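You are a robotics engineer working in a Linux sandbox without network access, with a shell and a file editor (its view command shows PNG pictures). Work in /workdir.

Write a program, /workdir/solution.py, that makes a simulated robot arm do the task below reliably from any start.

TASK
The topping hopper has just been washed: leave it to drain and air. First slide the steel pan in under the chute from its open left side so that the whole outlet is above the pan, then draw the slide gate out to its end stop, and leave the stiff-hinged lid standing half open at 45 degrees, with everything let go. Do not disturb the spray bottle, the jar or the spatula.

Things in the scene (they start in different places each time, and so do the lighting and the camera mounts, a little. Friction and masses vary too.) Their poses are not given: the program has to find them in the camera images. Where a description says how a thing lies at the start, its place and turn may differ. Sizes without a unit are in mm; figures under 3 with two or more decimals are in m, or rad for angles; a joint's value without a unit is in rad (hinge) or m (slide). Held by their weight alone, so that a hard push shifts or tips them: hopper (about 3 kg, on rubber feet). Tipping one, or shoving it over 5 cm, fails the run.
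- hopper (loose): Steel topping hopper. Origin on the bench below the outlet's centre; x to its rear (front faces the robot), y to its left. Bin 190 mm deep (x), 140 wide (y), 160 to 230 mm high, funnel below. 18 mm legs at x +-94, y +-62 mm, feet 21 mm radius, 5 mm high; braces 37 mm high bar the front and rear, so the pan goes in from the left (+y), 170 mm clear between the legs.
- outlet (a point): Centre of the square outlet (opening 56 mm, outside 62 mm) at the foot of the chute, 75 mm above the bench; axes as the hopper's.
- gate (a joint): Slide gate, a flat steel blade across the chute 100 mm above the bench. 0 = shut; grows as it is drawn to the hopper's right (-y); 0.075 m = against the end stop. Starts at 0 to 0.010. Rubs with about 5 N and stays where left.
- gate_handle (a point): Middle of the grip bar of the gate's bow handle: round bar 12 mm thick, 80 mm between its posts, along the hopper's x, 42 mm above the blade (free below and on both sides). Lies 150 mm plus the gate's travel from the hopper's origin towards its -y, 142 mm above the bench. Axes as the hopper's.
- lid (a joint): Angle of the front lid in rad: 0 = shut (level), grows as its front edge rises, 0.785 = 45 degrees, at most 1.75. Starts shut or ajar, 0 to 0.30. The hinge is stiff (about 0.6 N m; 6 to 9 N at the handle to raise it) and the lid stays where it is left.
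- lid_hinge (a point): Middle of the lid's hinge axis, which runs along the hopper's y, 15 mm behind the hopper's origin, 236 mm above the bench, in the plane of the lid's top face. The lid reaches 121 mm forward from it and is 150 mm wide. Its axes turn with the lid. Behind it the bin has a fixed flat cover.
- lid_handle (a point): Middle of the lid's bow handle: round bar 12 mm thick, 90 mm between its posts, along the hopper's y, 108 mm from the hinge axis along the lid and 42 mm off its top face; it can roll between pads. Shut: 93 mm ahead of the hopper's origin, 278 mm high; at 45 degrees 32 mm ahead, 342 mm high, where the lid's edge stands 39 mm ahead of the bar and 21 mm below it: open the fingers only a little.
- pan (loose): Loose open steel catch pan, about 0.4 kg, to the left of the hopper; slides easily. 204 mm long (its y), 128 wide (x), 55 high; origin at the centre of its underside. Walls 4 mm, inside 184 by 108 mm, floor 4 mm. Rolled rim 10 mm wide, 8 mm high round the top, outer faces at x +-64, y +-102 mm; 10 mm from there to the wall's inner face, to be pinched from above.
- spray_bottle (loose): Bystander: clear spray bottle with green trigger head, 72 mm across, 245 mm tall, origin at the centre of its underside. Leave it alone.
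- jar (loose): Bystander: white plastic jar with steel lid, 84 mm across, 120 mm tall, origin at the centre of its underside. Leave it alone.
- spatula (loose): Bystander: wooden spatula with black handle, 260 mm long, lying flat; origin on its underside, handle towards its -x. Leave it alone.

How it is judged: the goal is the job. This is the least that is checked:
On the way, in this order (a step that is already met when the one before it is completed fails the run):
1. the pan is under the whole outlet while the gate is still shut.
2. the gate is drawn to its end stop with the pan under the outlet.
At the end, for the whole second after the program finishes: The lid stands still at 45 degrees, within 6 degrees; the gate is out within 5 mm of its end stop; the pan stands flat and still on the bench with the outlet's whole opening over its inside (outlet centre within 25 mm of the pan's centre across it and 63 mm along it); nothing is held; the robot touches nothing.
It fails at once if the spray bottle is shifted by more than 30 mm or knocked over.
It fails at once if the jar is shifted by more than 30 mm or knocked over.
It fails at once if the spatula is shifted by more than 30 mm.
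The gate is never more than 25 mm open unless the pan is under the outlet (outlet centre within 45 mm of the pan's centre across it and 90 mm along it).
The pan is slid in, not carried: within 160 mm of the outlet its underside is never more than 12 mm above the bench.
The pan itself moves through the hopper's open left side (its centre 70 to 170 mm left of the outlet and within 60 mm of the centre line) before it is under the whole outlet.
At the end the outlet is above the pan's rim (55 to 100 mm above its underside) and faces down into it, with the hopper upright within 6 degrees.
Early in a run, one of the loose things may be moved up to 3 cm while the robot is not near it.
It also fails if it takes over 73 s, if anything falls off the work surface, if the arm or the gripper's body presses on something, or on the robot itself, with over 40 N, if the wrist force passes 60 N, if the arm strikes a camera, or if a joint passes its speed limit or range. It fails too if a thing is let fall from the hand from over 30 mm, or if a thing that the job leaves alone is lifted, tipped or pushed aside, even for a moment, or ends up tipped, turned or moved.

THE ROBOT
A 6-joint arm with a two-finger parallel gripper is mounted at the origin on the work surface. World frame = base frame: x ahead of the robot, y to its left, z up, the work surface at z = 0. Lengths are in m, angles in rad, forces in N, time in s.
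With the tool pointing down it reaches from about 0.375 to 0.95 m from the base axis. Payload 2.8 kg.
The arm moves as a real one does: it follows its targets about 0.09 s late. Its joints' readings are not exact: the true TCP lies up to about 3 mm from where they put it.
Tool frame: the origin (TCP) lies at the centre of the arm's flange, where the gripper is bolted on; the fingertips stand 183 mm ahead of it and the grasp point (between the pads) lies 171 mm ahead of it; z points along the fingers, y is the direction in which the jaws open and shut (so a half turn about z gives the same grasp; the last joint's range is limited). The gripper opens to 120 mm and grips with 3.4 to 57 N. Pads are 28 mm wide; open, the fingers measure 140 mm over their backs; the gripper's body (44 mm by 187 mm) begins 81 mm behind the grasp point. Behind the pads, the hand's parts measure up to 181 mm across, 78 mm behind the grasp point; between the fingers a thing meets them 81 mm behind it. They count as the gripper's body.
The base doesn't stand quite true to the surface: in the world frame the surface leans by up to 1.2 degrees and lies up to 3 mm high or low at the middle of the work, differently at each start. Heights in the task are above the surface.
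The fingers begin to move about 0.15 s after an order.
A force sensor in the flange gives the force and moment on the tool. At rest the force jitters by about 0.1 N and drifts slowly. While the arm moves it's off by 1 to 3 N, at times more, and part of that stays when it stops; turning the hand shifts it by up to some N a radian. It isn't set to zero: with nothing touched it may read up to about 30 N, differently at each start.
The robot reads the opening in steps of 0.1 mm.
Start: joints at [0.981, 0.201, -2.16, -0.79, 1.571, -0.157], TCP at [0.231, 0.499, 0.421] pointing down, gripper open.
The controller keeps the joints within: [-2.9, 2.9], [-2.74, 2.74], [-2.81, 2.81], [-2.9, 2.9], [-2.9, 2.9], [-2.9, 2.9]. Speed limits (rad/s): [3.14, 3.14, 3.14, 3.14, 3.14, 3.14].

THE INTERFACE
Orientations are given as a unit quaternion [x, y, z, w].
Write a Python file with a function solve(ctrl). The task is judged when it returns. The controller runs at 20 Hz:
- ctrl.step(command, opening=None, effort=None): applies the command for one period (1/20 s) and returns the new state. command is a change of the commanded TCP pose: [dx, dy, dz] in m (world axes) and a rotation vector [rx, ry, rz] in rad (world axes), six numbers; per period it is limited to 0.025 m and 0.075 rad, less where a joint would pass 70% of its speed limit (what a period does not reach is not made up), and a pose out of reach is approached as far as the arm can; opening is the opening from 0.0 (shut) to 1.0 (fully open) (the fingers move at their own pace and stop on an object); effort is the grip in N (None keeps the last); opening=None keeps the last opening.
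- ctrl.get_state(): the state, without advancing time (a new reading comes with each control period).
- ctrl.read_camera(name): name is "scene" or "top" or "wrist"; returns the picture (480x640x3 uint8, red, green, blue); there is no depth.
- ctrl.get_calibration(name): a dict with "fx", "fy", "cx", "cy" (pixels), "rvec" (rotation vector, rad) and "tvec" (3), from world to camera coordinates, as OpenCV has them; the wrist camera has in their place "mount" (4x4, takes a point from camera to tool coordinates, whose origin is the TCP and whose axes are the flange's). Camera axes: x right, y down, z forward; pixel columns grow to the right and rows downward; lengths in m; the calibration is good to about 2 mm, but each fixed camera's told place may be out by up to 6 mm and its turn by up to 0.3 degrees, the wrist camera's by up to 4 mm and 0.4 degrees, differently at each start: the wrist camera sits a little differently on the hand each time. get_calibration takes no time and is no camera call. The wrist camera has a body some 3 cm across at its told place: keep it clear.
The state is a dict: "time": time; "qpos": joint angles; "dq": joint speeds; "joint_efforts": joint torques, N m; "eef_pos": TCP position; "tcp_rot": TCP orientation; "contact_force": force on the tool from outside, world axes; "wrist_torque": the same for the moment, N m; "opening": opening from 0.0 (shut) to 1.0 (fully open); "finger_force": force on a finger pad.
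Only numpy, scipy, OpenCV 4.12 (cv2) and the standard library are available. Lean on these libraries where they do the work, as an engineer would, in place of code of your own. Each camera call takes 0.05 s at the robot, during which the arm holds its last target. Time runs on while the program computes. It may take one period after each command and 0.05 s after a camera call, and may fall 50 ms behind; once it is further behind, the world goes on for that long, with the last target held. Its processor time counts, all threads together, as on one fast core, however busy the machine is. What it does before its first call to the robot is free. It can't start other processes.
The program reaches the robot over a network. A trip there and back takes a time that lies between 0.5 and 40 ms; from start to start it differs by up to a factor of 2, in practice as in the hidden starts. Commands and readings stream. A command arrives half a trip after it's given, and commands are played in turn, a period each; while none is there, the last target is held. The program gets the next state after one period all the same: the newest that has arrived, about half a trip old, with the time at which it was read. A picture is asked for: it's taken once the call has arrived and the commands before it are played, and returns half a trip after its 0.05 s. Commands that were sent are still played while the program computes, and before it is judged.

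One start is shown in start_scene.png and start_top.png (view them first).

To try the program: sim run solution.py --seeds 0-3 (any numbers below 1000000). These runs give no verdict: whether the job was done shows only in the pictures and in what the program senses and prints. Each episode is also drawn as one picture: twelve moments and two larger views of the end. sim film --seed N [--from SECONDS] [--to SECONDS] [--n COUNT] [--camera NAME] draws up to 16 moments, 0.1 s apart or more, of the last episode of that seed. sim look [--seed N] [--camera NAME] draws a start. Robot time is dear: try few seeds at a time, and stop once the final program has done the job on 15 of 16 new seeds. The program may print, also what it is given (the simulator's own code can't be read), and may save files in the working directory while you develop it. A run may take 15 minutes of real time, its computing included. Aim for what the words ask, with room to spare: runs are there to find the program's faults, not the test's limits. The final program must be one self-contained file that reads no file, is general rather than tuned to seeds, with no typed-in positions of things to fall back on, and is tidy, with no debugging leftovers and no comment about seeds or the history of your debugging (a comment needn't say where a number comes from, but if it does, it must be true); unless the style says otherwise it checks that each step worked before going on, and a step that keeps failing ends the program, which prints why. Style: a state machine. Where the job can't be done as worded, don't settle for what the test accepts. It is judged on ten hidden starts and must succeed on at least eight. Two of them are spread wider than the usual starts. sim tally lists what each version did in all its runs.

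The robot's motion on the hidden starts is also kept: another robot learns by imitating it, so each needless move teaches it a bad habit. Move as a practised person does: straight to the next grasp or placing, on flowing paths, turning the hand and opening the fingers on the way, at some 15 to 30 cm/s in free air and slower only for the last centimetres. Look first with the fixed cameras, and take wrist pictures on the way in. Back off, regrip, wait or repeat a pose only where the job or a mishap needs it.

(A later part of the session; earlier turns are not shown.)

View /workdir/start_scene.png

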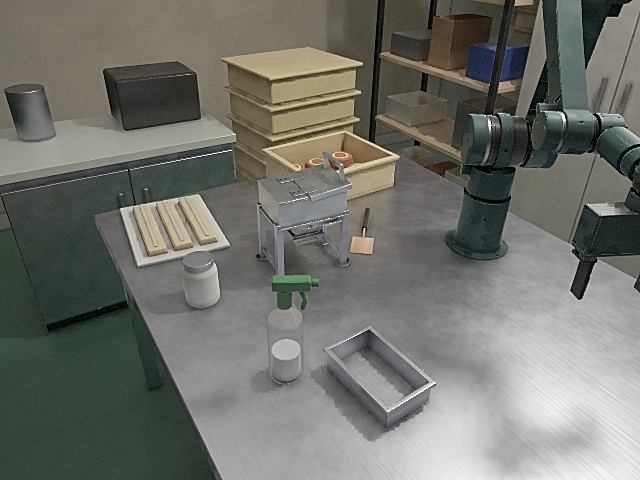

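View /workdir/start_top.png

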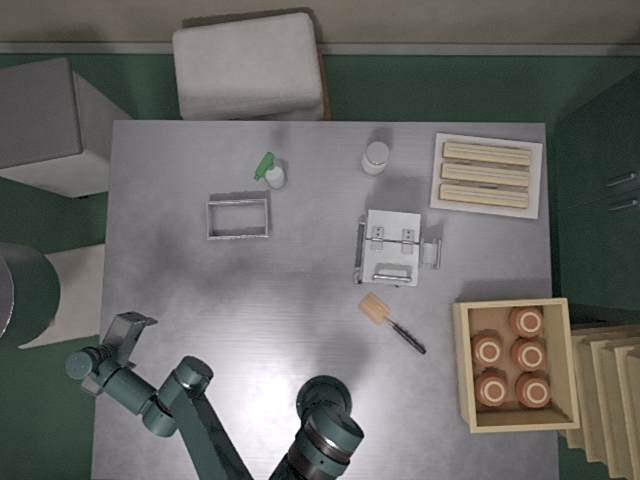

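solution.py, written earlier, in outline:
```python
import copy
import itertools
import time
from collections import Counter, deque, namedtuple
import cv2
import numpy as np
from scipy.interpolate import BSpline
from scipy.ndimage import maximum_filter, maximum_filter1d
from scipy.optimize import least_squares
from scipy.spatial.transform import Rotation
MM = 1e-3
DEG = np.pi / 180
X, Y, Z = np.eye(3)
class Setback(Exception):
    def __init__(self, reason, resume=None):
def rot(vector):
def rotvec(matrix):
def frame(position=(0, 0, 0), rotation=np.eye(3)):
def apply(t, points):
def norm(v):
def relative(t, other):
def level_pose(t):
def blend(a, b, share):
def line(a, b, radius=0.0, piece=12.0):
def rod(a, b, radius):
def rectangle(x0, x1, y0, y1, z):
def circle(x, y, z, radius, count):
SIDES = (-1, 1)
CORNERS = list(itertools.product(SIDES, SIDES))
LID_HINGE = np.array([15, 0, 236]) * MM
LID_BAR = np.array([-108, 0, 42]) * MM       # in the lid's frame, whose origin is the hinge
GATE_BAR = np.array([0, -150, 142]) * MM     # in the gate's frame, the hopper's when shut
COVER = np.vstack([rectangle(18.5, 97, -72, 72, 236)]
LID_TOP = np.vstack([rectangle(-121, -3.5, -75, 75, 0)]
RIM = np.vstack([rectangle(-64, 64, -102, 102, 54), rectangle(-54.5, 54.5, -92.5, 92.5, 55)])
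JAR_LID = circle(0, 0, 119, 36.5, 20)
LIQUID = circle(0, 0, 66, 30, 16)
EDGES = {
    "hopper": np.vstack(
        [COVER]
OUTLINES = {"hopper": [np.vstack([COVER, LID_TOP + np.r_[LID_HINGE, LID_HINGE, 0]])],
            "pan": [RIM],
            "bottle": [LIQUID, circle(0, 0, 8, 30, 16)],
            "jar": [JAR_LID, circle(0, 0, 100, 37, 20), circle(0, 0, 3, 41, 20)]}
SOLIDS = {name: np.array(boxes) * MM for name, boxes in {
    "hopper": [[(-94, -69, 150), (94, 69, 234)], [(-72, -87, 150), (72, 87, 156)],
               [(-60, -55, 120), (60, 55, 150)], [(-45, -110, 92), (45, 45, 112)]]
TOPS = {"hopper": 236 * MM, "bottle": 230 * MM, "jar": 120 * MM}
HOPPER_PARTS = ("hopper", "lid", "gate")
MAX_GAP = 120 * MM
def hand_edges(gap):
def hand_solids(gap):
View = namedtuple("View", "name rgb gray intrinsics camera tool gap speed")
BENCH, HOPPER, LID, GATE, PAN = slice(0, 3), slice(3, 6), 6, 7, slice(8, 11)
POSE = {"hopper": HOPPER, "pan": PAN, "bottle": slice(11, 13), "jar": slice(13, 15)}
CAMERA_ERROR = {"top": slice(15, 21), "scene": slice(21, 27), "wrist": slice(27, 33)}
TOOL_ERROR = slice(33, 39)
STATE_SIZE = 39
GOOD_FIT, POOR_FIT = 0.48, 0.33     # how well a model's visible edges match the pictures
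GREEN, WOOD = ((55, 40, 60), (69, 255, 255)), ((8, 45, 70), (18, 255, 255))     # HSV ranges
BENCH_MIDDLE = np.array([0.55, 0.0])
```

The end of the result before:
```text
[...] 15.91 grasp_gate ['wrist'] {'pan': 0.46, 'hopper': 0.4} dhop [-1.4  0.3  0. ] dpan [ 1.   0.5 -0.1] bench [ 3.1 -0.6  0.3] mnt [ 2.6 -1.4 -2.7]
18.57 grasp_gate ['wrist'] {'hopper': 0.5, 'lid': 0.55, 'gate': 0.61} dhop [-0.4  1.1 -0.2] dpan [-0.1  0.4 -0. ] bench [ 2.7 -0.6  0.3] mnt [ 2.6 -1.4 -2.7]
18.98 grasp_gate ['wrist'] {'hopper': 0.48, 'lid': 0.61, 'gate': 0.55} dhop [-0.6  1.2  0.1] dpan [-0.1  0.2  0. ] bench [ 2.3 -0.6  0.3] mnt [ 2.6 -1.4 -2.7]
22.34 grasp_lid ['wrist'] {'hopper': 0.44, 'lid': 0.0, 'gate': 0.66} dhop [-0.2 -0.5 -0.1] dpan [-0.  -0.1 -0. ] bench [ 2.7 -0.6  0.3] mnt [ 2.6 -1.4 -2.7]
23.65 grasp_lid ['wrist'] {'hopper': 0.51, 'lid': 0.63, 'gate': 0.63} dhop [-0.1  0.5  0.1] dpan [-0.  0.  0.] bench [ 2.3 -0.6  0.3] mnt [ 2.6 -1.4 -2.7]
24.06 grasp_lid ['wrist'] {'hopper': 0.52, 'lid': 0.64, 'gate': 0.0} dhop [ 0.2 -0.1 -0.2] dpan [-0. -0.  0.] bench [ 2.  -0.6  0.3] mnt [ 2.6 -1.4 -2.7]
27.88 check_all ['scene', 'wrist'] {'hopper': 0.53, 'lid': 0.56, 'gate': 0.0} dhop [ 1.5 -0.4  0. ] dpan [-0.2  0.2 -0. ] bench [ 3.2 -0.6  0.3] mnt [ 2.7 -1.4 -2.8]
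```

```bash
cd /workdir && cat > lj.py <<'E'
import pickle,sys,time
from solution import *
np.set_printoptions(precision=2,suppress=True,linewidth=200)
rng=np.random.default_rng(0)
def V(p):
    v=View(*p);return v._replace(gray=cv2.log(cv2.GaussianBlur(np.float32(cv2.cvtColor(v.rgb,cv2.COLOR_RGB2GRAY)),(0,0),.6 if v.name=='top' else .9)+20))
for s in (0,1,7,10,12,19,24,25,26,27,28,29):
    log,pics,fits=pickle.load(open(f'data/r{s:03d}.pkl','rb'))
    F=[f for f in fits if f['name']=='grasp_gate' and 'gate' in f['r']]
    for f in F:
        v=V(pics[f['views'][0]]);o=[];o2=[];T=0
        for k in range(5):
            w=World();w.x=f['x0'].copy();w.cov=f['c0'].copy();w.placed={'hopper','lid','gate','pan','bottle','jar'}
            a=rng.uniform(0,6.28);w.x[3:5]+=rng.uniform(.012,.03)*np.array([np.cos(a),np.sin(a)]);x,c=w.x.copy(),w.cov.copy()
            r=finish(w.fit([v],HOPPER_PARTS));o.append('%.2f/%.2f:%2.0f'%(r['hopper'],max(r.values()),norm(w.x[3:5]-f['x'][3:5])*1e3))
            w.x,w.cov=x,c;t=time.time();r=finish(w.find_again('hopper',[v]));T+=time.time()-t;o2.append('%d:%.0f'%(r,norm(w.x[3:5]-f['x'][3:5])*1e3))
        print(s,'true %.2f'%f['r']['hopper'],*o,'|',*o2,'%.2fs'%(T/5))
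E
OPENBLAS_NUM_THREADS=1 python3 lj.py
```

```text
0 true 0.54 0.54/0.68:11 0.54/0.69: 8 0.48/0.50:20 0.44/0.51:21 0.42/0.48:24 | 1:4 1:4 1:7 1:3 1:3 0.15s
0 true 0.58 0.59/0.67: 5 0.58/0.69: 6 0.59/0.66: 7 0.52/0.61:11 0.58/0.67: 8 | 1:1 1:1 1:2 1:3 1:3 0.13s
1 true 0.49 0.46/0.53:10 0.43/0.43:17 0.50/0.54:13 0.26/0.35:30 0.42/0.42:17 | 1:3 1:1 1:1 1:1 1:0 0.17s
1 true 0.45 0.43/0.49: 8 0.30/0.37:18 0.45/0.52: 8 0.31/0.32:22 0.26/0.54:13 | 1:3 1:0 1:3 1:0 1:3 0.17s
7 true 0.49 0.48/0.65:12 0.48/0.66:12 0.34/0.42:23 0.43/0.47:20 0.34/0.41:24 | 1:7 1:7 1:9 1:9 1:10 0.23s
7 true 0.45 0.47/0.55: 7 0.46/0.58: 6 0.44/0.61: 6 0.34/0.38:21 0.43/0.50:12 | 1:3 1:2 1:2 1:2 1:2 0.16s
10 true 0.50 0.51/0.61:11 0.39/0.44:19 0.50/0.60:16 0.38/0.44:24 0.49/0.60: 9 | 1:5 1:6 1:8 1:0 1:5 0.19s
10 true 0.48 0.31/0.42:21 0.29/0.43:23 0.44/0.47:10 0.31/0.39:22 0.23/0.40:26 | 1:1 1:1 1:1 1:2 1:1 0.16s
12 true 0.49 0.48/0.60:14 0.27/0.44:24 0.34/0.40:19 0.33/0.33:30 0.28/0.49:22 | 1:2 1:3 1:7 1:2 1:1 0.17s
12 true 0.47 0.29/0.32:24 0.28/0.38:28 0.28/0.38:29 0.32/0.51:28 0.29/0.32:23 | 1:1 1:2 1:1 1:1 1:1 0.16s
19 true 0.45 0.46/0.51:11 0.18/0.43:23 0.35/0.41:18 0.22/0.53:29 0.23/0.36:23 | 1:5 1:8 1:8 1:8 1:8 0.16s
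19 true 0.50 0.51/0.51: 6 0.51/0.51: 5 0.50/0.50:10 0.48/0.48: 6 0.51/0.51: 6 | 1:2 1:2 1:5 1:3 1:3 0.17s
24 true 0.58 0.53/0.63:14 0.41/0.48:17 0.53/0.64:12 0.55/0.64:11 0.55/0.65:13 | 1:8 1:2 1:7 1:4 1:7 0.23s
24 true 0.57 0.45/0.51:12 0.54/0.66:10 0.54/0.67: 8 0.46/0.58:13 0.34/0.46:19 | 1:1 1:3 1:3 1:3 1:3 0.20s
25 true 0.53 0.37/0.51:18 0.54/0.60:10 0.32/0.48:28 0.26/0.37:29 0.27/0.49:26 | 1:1 1:4 1:1 1:2 1:2 0.21s
25 true 0.49 0.49/0.49: 8 0.26/0.34:19 0.39/0.39:17 0.49/0.50: 6 0.47/0.48: 7 | 1:3 1:4 1:1 1:2 1:1 0.20s
26 true 0.35 0.38/0.49:14 0.20/0.26:32 0.35/0.45:12 0.28/0.39:24 0.36/0.46:14 | 1:7 1:3 1:5 1:4 1:4 0.22s
26 true 0.40 0.27/0.49:26 0.40/0.51: 7 0.25/0.26:15 0.31/0.31:21 0.21/0.35:26 | 1:5 1:4 1:5 1:6 1:5 0.21s
27 true 0.53 0.54/0.54:11 0.49/0.50:16 0.55/0.55:10 0.50/0.51:19 0.29/0.40:25 | 1:3 1:8 1:3 1:10 1:4 0.24s
27 true 0.51 0.49/0.62: 9 0.50/0.61: 6 0.32/0.49:15 0.27/0.39:22 0.31/0.50:15 | 1:4 1:2 1:1 1:1 1:1 0.18s
28 true 0.49 0.49/0.55:11 0.49/0.55:11 0.50/0.50:16 0.49/0.54: 9 0.38/0.50:20 | 1:4 1:5 1:7 1:3 1:2 0.20s
28 true 0.53 0.41/0.41:14 0.25/0.37:19 0.50/0.55: 9 0.32/0.47:14 0.29/0.35:22 | 1:2 1:1 1:2 1:1 1:1 0.17s
29 true 0.50 0.50/0.50:10 0.50/0.50: 9 0.26/0.46:18 0.45/0.45:10 0.50/0.50:12 | 1:3 1:3 1:1 1:2 1:5 0.20s
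29 true 0.53 0.56/0.56:11 0.30/0.30:25 0.28/0.38:23 0.42/0.42:19 0.31/0.31:29 | 1:5 1:2 1:2 1:2 1:2 0.15s
```

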